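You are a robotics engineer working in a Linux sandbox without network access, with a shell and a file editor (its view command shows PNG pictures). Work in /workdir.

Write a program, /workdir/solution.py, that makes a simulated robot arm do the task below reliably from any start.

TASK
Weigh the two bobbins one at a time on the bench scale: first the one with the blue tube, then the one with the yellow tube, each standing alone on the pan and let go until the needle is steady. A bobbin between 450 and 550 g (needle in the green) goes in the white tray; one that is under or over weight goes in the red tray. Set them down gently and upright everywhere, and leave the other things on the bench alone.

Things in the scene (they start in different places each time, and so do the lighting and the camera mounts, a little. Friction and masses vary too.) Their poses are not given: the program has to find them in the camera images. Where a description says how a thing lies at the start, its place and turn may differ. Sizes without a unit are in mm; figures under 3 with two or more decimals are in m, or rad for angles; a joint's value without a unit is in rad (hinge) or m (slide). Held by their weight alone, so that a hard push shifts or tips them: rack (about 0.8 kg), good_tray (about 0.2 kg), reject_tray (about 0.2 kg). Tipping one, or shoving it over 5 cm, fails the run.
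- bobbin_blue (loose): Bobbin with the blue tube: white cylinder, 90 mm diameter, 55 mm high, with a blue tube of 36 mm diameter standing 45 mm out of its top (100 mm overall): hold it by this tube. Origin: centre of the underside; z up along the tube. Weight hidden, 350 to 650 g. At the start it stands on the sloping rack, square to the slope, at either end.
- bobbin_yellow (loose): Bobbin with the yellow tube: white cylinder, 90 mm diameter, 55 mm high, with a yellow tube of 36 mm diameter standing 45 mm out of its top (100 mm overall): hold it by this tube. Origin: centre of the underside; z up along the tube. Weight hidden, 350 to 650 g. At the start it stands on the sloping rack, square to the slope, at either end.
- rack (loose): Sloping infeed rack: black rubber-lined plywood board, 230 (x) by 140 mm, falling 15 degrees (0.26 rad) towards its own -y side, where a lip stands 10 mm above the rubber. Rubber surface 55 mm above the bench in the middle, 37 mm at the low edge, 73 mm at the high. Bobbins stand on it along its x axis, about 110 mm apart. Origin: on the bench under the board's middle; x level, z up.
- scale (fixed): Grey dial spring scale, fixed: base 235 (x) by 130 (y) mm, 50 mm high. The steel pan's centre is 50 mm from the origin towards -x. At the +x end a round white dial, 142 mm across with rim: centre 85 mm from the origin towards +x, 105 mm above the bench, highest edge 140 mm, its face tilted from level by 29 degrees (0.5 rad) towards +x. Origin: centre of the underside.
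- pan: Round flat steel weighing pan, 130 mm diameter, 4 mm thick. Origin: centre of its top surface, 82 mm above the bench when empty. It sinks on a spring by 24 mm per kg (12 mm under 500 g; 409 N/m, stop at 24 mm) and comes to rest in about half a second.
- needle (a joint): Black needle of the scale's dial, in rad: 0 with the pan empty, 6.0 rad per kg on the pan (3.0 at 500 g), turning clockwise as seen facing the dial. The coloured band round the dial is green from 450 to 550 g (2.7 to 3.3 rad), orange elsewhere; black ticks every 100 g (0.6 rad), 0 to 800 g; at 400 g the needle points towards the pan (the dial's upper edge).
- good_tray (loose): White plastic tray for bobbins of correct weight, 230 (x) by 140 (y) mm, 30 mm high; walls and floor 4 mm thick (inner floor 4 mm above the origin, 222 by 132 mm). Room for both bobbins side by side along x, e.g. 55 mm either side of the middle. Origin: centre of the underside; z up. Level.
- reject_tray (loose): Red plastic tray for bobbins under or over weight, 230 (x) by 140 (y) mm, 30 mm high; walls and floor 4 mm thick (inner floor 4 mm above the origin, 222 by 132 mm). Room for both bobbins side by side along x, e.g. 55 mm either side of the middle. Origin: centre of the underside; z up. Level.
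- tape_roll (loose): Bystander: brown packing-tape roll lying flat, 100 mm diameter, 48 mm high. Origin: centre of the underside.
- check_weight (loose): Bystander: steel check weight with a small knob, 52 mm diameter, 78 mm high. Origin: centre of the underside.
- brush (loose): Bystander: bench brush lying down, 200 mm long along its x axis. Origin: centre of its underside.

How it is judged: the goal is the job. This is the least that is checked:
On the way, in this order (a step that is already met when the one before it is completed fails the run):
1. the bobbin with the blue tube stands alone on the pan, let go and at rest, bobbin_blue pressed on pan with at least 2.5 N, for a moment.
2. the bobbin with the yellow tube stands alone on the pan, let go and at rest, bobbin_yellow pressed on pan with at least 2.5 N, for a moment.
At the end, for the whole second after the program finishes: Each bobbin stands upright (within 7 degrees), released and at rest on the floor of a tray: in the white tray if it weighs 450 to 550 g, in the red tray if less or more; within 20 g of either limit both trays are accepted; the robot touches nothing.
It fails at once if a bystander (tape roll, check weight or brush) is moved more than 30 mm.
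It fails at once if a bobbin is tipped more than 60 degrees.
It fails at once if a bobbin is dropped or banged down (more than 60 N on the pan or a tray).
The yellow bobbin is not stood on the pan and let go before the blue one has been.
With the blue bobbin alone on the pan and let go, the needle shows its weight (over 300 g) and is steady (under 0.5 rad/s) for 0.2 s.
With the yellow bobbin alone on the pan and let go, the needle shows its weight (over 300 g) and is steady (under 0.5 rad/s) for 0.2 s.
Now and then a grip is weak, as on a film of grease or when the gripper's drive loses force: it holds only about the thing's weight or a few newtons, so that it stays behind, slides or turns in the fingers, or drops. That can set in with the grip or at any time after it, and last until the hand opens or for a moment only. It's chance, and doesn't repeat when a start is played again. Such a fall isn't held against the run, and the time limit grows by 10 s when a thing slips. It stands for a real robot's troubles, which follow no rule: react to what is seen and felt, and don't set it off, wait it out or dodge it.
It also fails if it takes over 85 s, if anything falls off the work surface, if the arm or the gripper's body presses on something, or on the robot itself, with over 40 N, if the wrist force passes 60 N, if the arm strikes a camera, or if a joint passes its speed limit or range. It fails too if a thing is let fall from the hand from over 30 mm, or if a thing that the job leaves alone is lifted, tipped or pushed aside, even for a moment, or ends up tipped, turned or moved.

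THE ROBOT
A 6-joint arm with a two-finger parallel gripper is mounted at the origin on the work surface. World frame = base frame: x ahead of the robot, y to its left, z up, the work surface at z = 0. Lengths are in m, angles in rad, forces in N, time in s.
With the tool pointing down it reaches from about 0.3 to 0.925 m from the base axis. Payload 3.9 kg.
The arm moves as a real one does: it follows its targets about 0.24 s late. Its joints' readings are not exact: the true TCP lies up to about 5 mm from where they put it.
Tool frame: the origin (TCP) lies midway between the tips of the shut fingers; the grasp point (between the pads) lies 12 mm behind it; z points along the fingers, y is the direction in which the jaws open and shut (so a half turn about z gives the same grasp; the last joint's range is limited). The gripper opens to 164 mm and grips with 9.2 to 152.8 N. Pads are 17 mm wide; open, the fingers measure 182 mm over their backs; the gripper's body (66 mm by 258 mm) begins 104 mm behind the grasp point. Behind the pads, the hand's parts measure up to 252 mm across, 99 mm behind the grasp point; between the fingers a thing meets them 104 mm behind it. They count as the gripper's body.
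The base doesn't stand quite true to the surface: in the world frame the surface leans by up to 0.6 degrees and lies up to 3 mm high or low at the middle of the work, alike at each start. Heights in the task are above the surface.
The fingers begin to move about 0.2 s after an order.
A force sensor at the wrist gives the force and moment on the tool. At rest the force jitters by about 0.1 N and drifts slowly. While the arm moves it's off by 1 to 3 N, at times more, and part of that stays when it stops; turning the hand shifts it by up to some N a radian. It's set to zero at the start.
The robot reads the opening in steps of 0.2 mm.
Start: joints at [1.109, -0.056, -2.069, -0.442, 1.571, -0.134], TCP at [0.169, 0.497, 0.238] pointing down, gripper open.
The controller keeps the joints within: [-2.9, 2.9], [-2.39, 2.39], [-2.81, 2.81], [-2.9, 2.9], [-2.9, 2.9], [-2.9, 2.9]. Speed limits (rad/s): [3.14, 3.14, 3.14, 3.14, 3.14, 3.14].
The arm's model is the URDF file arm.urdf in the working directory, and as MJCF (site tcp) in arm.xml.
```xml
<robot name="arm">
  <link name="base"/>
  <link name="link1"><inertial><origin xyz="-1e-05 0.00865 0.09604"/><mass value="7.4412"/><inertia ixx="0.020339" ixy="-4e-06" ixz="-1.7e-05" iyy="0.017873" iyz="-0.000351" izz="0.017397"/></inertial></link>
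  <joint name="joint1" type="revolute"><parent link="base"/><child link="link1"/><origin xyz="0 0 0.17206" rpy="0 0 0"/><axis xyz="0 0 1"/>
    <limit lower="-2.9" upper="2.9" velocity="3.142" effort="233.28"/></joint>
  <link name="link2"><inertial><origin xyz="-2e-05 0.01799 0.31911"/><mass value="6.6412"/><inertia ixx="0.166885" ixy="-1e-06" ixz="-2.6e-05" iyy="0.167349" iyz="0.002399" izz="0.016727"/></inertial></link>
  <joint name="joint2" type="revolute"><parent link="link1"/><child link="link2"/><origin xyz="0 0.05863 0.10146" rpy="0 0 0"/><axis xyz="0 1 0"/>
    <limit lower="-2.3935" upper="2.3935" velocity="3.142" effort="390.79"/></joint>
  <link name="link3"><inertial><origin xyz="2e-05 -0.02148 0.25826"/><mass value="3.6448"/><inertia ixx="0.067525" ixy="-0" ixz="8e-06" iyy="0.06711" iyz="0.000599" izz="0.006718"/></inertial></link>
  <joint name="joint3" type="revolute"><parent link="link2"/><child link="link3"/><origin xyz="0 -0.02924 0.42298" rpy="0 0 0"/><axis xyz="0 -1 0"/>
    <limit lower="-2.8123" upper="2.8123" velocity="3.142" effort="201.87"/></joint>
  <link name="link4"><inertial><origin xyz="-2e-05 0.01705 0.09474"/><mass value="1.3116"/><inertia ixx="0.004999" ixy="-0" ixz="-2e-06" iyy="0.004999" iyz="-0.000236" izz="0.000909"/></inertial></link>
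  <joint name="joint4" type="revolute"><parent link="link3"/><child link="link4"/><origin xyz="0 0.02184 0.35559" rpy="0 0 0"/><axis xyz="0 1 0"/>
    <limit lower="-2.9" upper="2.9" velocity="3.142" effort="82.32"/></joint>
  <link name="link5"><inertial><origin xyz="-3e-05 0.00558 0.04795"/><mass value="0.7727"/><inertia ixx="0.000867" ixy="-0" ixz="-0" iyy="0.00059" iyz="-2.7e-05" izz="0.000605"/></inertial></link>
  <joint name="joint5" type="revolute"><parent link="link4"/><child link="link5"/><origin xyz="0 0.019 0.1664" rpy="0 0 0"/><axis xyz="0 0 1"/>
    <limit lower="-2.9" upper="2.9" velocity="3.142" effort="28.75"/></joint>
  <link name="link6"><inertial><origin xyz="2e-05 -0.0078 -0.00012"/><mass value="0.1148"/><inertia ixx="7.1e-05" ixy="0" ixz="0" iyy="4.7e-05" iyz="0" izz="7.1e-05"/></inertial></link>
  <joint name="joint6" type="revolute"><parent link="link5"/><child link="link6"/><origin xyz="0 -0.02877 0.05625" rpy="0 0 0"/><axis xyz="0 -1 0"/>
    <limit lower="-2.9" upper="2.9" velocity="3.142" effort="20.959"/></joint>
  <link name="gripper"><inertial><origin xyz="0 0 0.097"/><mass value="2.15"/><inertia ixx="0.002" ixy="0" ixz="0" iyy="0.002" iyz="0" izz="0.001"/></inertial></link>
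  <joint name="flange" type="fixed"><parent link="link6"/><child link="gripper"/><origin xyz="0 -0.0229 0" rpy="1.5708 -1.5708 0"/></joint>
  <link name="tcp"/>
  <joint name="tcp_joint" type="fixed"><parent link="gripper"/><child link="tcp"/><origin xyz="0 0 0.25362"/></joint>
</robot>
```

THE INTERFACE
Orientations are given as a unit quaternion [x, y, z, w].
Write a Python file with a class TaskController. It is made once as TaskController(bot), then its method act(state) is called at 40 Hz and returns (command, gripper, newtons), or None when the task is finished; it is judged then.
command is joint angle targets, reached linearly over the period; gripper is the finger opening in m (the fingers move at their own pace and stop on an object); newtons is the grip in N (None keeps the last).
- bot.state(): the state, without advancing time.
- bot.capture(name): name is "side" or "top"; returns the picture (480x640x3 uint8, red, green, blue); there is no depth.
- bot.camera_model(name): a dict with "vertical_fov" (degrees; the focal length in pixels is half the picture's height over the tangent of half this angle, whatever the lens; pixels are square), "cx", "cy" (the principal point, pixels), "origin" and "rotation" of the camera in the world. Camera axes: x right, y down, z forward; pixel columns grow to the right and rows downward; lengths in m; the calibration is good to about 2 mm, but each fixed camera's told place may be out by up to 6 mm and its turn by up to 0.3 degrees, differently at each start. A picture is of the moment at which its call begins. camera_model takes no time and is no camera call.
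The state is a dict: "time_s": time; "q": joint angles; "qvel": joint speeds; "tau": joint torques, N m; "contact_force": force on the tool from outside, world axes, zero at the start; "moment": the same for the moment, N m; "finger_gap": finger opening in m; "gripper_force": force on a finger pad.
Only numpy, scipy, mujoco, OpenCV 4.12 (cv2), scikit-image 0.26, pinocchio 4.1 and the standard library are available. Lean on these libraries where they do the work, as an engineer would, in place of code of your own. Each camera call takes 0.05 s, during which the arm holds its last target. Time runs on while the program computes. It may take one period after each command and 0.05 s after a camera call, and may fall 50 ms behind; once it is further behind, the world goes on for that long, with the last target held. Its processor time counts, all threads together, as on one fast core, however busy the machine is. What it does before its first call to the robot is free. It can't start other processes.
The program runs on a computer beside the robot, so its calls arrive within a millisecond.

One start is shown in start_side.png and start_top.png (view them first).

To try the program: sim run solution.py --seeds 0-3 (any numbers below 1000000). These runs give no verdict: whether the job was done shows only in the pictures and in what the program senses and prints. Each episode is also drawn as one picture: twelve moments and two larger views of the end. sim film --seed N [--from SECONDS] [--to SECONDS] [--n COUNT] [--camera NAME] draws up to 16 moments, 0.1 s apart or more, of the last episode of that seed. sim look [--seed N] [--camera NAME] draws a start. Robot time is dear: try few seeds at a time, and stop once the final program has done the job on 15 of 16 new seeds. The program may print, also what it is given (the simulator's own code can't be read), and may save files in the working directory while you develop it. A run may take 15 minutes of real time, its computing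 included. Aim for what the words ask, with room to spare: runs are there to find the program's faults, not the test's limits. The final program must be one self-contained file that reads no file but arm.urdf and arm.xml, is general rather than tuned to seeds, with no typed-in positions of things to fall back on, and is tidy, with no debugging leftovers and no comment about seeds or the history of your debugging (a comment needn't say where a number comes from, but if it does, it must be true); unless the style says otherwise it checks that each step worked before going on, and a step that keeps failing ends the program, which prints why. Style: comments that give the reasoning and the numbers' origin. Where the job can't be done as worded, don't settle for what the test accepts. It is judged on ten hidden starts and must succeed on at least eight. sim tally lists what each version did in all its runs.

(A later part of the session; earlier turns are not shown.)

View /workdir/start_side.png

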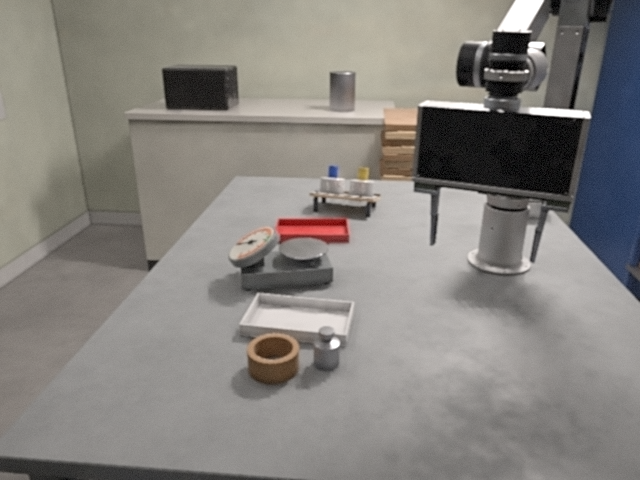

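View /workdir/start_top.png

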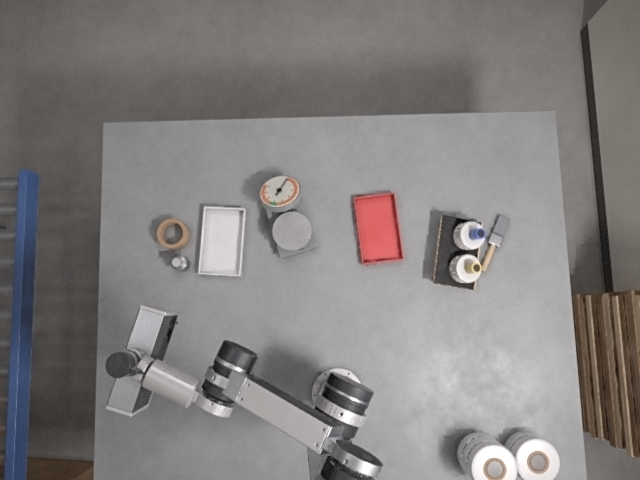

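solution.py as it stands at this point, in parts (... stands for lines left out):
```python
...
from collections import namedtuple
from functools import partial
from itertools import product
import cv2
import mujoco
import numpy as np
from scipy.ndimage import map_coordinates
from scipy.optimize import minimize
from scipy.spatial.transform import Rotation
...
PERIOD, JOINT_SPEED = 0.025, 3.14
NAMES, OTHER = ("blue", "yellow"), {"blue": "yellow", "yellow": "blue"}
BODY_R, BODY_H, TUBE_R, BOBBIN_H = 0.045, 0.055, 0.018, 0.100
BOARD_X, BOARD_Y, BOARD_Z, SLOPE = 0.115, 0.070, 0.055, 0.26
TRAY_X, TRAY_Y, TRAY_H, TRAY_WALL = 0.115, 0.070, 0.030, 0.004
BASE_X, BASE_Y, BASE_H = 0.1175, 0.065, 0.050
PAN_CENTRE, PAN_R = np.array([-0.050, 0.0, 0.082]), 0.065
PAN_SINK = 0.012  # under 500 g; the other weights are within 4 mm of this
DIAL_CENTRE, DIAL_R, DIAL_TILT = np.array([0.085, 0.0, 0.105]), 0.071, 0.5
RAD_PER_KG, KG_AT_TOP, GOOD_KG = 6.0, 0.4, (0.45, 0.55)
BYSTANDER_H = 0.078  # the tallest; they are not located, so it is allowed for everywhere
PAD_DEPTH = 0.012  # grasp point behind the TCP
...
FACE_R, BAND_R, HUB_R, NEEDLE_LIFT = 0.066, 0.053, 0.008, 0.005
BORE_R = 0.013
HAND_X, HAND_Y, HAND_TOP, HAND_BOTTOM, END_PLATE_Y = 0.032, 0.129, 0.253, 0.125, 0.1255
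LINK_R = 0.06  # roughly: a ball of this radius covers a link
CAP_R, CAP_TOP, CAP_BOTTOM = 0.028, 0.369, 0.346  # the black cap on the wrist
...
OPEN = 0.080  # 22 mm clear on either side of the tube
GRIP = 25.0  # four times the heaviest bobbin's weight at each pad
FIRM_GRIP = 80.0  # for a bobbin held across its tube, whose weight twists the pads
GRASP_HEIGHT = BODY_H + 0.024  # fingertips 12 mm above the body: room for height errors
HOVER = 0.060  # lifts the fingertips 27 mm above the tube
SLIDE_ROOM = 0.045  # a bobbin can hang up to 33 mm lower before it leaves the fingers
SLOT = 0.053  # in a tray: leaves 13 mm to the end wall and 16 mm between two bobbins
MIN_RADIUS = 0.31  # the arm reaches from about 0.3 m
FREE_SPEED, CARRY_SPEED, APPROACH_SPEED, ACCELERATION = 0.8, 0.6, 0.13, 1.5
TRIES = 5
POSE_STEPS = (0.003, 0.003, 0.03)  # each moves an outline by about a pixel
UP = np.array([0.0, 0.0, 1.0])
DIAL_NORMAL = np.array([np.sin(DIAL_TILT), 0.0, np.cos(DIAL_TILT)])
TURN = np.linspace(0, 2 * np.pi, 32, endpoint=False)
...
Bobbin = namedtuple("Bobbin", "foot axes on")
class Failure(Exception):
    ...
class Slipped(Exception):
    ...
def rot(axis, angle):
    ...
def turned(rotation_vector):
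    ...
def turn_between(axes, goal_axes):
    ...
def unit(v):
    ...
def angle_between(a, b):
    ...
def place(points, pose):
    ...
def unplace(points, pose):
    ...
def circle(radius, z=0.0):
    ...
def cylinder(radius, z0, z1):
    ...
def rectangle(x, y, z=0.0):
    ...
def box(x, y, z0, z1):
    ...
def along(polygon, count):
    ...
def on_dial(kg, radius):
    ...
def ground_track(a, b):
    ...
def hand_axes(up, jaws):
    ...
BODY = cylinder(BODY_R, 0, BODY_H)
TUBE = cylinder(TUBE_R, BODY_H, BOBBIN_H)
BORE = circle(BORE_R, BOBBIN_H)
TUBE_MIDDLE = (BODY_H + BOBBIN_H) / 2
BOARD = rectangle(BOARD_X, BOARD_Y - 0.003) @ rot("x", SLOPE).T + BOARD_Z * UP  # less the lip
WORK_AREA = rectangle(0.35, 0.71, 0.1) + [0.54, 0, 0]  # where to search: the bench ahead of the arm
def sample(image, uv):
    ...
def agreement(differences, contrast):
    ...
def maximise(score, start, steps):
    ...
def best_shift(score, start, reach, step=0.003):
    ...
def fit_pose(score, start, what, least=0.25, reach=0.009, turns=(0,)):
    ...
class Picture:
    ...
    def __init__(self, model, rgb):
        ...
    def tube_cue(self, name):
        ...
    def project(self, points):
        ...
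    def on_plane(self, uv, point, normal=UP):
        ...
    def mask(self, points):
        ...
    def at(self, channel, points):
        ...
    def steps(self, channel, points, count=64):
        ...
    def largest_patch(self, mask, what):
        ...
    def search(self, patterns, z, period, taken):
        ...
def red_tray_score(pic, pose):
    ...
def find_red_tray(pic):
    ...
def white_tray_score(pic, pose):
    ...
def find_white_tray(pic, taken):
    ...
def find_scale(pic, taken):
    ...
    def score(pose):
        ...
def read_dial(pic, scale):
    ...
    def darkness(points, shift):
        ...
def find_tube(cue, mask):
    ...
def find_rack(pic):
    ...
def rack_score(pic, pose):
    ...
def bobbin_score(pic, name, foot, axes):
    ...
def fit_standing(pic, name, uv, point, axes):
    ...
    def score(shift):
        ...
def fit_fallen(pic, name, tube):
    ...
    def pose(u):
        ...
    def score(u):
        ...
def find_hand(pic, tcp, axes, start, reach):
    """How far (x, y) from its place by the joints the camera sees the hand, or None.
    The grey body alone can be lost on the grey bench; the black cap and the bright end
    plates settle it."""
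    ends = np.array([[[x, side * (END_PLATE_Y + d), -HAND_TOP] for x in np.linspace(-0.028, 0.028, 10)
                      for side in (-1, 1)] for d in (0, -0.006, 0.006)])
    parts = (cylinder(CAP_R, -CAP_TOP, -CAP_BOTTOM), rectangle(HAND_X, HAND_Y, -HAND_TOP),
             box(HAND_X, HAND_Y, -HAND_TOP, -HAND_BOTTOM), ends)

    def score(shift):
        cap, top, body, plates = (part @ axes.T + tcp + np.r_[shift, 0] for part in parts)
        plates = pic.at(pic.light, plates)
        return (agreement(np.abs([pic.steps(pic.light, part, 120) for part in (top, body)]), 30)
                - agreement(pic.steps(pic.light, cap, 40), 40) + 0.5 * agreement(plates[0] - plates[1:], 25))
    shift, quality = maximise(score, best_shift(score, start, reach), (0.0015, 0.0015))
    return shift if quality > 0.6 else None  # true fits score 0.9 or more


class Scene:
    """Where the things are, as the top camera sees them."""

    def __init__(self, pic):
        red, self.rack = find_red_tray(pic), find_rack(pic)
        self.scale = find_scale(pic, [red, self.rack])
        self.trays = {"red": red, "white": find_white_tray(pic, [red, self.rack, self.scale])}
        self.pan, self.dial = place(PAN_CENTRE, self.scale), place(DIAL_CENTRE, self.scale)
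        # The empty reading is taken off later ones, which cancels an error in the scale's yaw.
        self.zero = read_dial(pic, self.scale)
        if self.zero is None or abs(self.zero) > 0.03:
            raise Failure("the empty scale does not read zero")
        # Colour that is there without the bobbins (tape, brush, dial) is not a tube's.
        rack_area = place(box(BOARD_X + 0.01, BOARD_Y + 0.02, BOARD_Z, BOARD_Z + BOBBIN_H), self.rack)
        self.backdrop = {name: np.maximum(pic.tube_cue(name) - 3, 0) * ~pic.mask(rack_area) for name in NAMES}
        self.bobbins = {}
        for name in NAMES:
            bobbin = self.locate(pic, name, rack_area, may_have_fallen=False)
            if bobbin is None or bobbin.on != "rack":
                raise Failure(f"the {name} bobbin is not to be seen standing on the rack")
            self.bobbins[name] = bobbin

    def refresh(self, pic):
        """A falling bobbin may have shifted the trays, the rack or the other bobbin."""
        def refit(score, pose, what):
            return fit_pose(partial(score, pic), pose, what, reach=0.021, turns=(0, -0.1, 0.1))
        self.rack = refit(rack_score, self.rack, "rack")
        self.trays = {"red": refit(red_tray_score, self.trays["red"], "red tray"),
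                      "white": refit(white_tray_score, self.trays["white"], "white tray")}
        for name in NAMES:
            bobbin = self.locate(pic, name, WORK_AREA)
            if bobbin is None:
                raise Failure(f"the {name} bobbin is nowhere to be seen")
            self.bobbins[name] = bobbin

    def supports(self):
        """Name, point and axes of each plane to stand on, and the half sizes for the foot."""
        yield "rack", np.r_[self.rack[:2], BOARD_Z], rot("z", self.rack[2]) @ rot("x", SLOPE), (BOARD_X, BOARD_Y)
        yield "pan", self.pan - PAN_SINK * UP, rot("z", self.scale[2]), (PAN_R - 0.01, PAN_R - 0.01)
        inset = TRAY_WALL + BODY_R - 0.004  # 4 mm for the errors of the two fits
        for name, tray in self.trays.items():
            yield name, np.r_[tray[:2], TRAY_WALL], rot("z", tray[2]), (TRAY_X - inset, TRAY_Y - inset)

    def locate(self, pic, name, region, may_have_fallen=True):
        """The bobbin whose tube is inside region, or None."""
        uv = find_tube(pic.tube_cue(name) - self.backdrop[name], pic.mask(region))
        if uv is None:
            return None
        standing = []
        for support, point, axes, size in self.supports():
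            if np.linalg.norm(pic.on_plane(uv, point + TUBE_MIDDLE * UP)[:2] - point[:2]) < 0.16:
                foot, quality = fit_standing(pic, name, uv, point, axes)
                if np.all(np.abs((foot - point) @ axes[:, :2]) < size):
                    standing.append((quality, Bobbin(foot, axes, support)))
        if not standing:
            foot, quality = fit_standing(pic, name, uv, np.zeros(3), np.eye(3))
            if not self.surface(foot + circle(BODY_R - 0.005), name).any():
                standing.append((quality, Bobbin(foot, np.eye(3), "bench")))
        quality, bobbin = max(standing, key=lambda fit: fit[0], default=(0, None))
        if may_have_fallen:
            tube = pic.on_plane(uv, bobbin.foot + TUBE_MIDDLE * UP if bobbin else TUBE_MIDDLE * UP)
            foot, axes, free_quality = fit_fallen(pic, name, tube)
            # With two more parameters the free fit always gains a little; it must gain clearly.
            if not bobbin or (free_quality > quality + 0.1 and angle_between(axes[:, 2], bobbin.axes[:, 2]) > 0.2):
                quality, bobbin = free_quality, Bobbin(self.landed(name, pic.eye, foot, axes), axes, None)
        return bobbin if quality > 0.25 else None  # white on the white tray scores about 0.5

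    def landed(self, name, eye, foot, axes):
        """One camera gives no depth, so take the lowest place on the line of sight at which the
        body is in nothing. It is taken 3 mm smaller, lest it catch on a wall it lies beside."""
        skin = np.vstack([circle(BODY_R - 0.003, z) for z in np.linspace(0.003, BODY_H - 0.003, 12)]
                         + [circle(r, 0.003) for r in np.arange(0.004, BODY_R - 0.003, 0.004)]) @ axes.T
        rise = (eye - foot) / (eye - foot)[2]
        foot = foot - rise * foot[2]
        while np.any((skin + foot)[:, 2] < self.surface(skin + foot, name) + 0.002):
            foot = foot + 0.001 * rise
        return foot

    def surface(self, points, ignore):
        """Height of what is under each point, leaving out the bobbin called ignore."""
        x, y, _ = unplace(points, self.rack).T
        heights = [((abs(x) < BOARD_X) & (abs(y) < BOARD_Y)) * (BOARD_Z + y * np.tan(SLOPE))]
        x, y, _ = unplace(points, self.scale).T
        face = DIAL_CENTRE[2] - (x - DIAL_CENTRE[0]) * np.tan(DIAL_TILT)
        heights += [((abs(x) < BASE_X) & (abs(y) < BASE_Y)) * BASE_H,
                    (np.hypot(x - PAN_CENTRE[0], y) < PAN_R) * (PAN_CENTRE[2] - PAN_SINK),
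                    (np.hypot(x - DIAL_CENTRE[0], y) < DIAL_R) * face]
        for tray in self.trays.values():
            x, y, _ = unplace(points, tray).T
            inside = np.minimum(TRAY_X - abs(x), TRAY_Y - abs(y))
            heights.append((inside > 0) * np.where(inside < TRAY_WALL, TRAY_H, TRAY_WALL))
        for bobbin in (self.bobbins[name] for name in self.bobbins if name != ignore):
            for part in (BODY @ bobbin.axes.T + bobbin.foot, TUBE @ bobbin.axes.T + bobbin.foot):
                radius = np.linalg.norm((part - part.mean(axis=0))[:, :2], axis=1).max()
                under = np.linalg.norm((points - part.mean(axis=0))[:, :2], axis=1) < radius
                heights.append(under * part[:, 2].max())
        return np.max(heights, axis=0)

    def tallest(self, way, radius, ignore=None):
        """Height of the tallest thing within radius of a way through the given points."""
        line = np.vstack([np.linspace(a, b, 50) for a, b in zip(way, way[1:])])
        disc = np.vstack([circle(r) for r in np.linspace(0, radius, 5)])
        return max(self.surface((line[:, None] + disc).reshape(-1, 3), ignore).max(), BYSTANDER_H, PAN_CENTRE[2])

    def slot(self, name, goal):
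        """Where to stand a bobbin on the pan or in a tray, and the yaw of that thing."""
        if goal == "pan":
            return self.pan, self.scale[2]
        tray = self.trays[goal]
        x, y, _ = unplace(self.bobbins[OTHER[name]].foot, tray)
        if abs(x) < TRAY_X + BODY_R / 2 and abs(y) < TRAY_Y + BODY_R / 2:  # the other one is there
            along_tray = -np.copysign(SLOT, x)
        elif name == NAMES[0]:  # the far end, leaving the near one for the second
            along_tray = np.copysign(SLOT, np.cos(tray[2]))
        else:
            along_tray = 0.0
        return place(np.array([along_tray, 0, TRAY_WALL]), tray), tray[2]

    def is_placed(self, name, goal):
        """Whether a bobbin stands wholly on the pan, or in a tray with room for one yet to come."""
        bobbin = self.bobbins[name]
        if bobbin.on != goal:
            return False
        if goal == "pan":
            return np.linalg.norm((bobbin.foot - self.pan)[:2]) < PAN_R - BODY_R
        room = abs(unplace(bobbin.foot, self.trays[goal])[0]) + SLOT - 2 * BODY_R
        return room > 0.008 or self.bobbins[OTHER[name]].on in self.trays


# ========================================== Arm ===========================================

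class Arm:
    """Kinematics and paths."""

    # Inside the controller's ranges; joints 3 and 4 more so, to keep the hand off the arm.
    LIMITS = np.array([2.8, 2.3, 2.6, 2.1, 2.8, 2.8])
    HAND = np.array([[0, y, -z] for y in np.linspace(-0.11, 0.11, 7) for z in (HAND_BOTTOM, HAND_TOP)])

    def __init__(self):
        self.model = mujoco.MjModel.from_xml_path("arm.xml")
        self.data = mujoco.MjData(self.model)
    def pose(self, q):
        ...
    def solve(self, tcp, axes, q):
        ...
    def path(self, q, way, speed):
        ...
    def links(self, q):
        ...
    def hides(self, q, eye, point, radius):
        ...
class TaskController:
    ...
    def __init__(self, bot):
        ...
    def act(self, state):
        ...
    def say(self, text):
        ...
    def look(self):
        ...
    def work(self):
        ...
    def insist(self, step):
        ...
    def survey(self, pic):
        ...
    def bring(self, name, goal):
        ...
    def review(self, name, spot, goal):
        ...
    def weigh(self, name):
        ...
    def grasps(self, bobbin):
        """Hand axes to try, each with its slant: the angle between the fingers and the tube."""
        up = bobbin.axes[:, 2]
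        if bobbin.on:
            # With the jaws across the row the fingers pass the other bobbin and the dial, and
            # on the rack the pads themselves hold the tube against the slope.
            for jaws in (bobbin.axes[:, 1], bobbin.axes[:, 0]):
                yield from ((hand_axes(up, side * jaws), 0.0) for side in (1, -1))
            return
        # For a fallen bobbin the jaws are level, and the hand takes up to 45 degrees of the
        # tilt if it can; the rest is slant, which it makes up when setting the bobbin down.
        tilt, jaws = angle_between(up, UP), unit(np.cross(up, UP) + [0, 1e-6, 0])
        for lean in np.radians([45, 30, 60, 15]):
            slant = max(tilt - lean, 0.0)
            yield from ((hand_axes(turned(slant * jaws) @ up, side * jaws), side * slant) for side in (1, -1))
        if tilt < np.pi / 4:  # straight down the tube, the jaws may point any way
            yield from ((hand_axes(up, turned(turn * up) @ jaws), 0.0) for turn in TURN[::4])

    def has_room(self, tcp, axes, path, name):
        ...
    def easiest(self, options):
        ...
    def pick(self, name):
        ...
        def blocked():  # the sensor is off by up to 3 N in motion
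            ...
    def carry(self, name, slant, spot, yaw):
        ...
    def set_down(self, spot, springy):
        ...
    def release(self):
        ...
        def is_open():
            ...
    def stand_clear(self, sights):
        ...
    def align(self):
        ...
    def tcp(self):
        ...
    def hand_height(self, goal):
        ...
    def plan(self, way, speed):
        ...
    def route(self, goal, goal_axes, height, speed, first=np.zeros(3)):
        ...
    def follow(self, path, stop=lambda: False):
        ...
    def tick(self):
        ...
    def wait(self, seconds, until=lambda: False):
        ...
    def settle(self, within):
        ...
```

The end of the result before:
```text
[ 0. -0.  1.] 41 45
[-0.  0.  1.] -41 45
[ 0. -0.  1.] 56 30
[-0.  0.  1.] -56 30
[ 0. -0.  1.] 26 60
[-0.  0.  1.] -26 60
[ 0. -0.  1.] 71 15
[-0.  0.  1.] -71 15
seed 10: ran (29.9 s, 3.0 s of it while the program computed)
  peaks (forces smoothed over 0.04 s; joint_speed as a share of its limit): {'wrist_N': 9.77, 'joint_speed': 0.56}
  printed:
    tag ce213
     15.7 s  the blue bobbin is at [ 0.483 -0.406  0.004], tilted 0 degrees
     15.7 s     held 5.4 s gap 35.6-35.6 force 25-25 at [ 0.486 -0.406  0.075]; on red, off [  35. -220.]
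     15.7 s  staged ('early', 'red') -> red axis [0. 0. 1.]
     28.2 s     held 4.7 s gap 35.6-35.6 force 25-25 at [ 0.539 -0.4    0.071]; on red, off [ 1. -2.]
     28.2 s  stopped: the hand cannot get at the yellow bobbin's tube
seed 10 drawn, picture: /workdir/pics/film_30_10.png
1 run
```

```bash
cd /workdir; python - <<'E'
from solution import *
import pickle
D=pickle.load(open('data/r_ce213.pkl','rb'));sh=D['shots'];S=Scene(Picture(D['cam']['top'],sh[0][2]))
class B:
    def state(s):return sh[0][1]
    def camera_model(s,n):return D['cam'][n]
c=TaskController(B());c.scene=S;c.q=D['log'][-1][1];print(c.q,c.tcp()[0],S.rack,S.scale)
b=S.bobbins['yellow'];print(b.foot)
for A,sl in c.grasps(b):
    g=b.foot+GRASP_HEIGHT*b.axes[:,2]+PAD_DEPTH*A[:,2];h=g-HOVER*A[:,2]
    p=c.route(h,A,c.hand_height(h),.8);print(p is not None,c.has_room(g,A,p,'yellow'),A[:,1].round(2),ground_track(c.tcp()[0],h))
    if p is not None:
        q=c.arm.solve(g,A,p[-1]);print(q)
        if q is not None:
            L=c.arm.links(q)-LINK_R*UP;print((L[:,2]-S.surface(L,'yellow')).min())
            f=np.vstack([rectangle(0.010, OPEN / 2 + 0.010, -z) for z in np.linspace(0, 0.1, 6)]) @ A.T + g;print((f[:,2]-S.surface(f,'yellow')).min())
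E
```

```text
[-0.94051088  0.17597134 -2.19026414 -0.7954495   1.5707957  -1.03237028] [ 0.37830172 -0.39937921  0.13072811] [0.45917067 0.18833234 6.15852557] [ 0.49828296 -0.18223927  0.08357838]
[0.39908214 0.17817993 0.05033269]
False False [0.12 0.96 0.26] [array([ 0.37830172, -0.39937921,  0.13072811]), array([0.39502263, 0.14578405, 0.17306422])]
True False [-0.12 -0.96 -0.26] [array([ 0.37830172, -0.39937921,  0.13072811]), array([0.39502263, 0.14578405, 0.17306422])]
None
True False [ 0.99 -0.12  0.  ] [array([ 0.37830172, -0.39937921,  0.13072811]), array([0.39502263, 0.14578405, 0.17306422])]
None
True False [-0.99  0.12 -0.  ] [array([ 0.37830172, -0.39937921,  0.13072811]), array([0.39502263, 0.14578405, 0.17306422])]
None
```

```bash
cd /workdir; python - <<'E'
from solution import *
import pickle,glob
A=Arm();A.LIMITS=np.full(6,2.9);q0=np.array([0,.05,-2.08,-.57,1.57,0])
for p,yaw in[((.399,.16,.115),-.12),((.36,.16,.115),-.4),((.36,.3,.115),-.4),((.38,.2,.115),0),((.36,0,.115),-.4),((.36,.4,.115),-.4)]:
    R=rot('z',yaw)@rot('x',SLOPE);print(p,A.solve(np.array(p),hand_axes(R[:,2],-R[:,1]),q0).round(2))
for p in[(.31,0,.07),(.35,0,.07),(.31,0,.2),(.35,.15,.07)]:print(p,A.solve(np.array(p),hand_axes(UP,np.array([0,-1.,0])),q0).round(2))
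E
```

```text
(0.399, 0.16, 0.115) [ 0.03 -0.07 -2.62 -1.01  1.83  0.16]
(0.36, 0.16, 0.115) [ 0.05 -0.16 -2.77 -1.16  1.8   0.47]
(0.36, 0.3, 0.115) [ 0.43  0.09 -2.65 -1.36  1.75  0.85]
(0.38, 0.2, 0.115) [ 0.13 -0.07 -2.61 -1.    1.83  0.14]
(0.36, 0, 0.115) [-0.43 -0.31 -2.72 -0.83  1.83 -0.03]
(0.36, 0.4, 0.115) [ 0.63  0.23 -2.49 -1.38  1.7   1.05]
(0.31, 0, 0.07) [-0.23 -0.22 -2.86 -1.06  1.57 -0.23]
(0.35, 0, 0.07) [-0.2  -0.08 -2.77 -1.12  1.57 -0.2 ]
(0.31, 0, 0.2) [-0.23 -0.67 -2.52 -0.29  1.57 -0.23]
(0.35, 0.15, 0.07) [ 0.22 -0.   -2.7  -1.13  1.57  0.22]
```

```bash
cd /workdir; python - <<'E'
s=open('solution.py').read()
def rep(a,b):
    global s
    assert s.count(a)==1,(s.count(a),a); s=s.replace(a,b)
rep('''    # Inside the controller's ranges; joints 3 and 4 more so, to keep the hand off the arm.
    LIMITS = np.array([2.8, 2.3, 2.6, 2.1, 2.8, 2.8])''','''    # Inside the controller's ranges; joint 4 more so, to keep the hand off the arm.
    LIMITS = np.array([2.8, 2.3, 2.78, 2.1, 2.8, 2.8])''')
rep('''            for jaws in (bobbin.axes[:, 1], bobbin.axes[:, 0]):
                yield from ((hand_axes(up, side * jaws), 0.0) for side in (1, -1))
''','''            # Slant is a last resort, for a bobbin too near the base or too far from it.
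            for slant, jaws, side in product((0.0, 0.35, -0.35), bobbin.axes.T[1::-1], (1, -1)):
                yield hand_axes(up, side * jaws) @ rot("y", slant), slant
''')
open('solution.py','w').write(s)
E
cat > t11.py <<'E'
# kinematic dry run of the motion planning on random layouts
from solution import *
import collections
rng=np.random.default_rng(0);res=collections.Counter();Q=[]
class B:
    def state(s):return dict(q=np.array([1.109,-.056,-2.069,-.442,1.571,-.134]))
    def camera_model(s,n):return dict(origin=[.28,.04,1.82])
for it in range(150):
    S=Scene.__new__(Scene);P=[]
    for y in rng.permutation(np.array([.36,.12,-.12,-.36])+rng.uniform(-.05,.05)):
        x=rng.uniform(.38,.64);x=max(x,np.sqrt(max(.44**2-y*y,0)));P.append(np.array([x,y,0.]))
    P[0][2],P[1][2]=rng.uniform(-.45,.45,2);P[2][2],P[3][2]=rng.uniform(-.12,.12,2)+np.pi*rng.integers(2)
    S.rack,S.scale=P[:2];S.trays=dict(red=P[2],white=P[3]);S.pan,S.dial=place(PAN_CENTRE,S.scale),place(DIAL_CENTRE,S.scale)
    _,p,A,_=next(S.supports());e=rng.choice([-1,1]);S.bobbins={n:Bobbin(p+A@[k*e*.057,-.02,0],A,'rack') for n,k in zip(NAMES,(1,-1))}
    c=TaskController(B());c.scene=S;c.align=lambda:iter(());n=0;homes=0
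    def run(g):
        global n
        try:
            while 1:
                c.state=dict(q=c.q,contact_force=np.zeros(3),gripper_force=100,finger_gap=.036);next(g);n+=1;Q.append(c.q)
        except StopIteration as e:return e.value
    c.state=dict(q=c.q,contact_force=np.zeros(3))
    try:
        for name in NAMES:
            for goal in('pan',rng.choice(['red','white'])):
                spot,yaw=S.slot(name,goal);sl=run(c.pick(name));res['slant']+=sl!=0
                res['odd jaws']+=abs(c.tcp()[1][:,1]@S.bobbins[name].axes[:,1])<.9
                run(c.carry(name,sl,spot,yaw));run(c.follow(c.plan([(c.tcp()[0]-.057*UP*(goal=='pan')-.045*UP*(goal!='pan'),c.tcp()[1])],.05)));c.holding=False
                S.bobbins[name]=Bobbin(spot-PAN_SINK*UP*(goal=='pan'),rot('z',yaw),goal)
                run(c.stand_clear([(spot+BODY_H*UP,.065)]+[(S.dial,DIAL_R)]*(goal=='pan')));res['home']+=np.abs(c.q-c.home).max()<.01
        res['ok']+=1
    except Failure as f: res[str(f)]+=1;print(f,np.round(P,2).tolist())
print(res);Q=np.array(Q);print(Q.min(0).round(2),Q.max(0).round(2))
E
time python t11.py
(cat solution.py; cat <<'E'
_T=TaskController
class TaskController(_T):
    def work(s):
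        yield from s.insist(s.survey)
        D=hand_axes(UP,np.array([0,-1.,0])); R=rot('z',-.4)@rot('x',SLOPE)
        for p,A in[((.35,.1,.2),D),((.31,-.02,.12),D),((.33,.13,.12),D),((.355,.16,.15),hand_axes(R[:,2],-R[:,1])),((.35,.1,.2),D)]:
            yield from s.follow(s.plan([(np.array(p),A)],.3)); yield from s.wait(.5); print(s.q.round(2),(s.state['q']-s.q).round(3),s.state['contact_force'].round(1))
E
) > dev.py; sim run dev.py --seeds 6
```

```text
Counter({'ok': 150, 'slant': 0, 'odd jaws': np.int64(0), 'home': np.int64(0)})
[-1.25 -0.76 -2.74 -1.35  1.57 -1.46] [ 1.11  0.84 -0.74  0.27  1.83  1.1 ]
seed 6: ran (12.17 s, 1.77 s of it while the program computed)
  peaks (forces smoothed over 0.04 s; joint_speed as a share of its limit): {'wrist_N': 1.63, 'joint_speed': 0.27}
  printed:
    [ 0.09 -0.45 -2.45 -0.43  1.57  0.09] [ 0. -0. -0.  0.  0. -0.] [ 1.2 -2.4  0. ]
    [-0.29 -0.47 -2.73 -0.69  1.57 -0.29] [ 0.001 -0.     0.001  0.001  0.     0.001] [ 1.2 -2.5 -0.1]
    [ 0.18 -0.29 -2.65 -0.79  1.57  0.18] [-0.001 -0.001 -0.001  0.     0.    -0.001] [ 1.5 -2.4  0. ]
    [ 0.06 -0.33 -2.7  -0.91  1.8   0.47] [ 0.     0.     0.     0.001 -0.001 -0.001] [ 1.5 -3.4 -0.1]
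    [ 0.09 -0.45 -2.45 -0.43  1.57  0.09] [-0.     0.    -0.001 -0.001  0.001  0.001] [ 1.5 -2.3  0.2]
seed 6 drawn, picture: /workdir/pics/film_31_6.png
1 run

real	1m36.519s
user	1m23.916s
sys	0m1.537s
```

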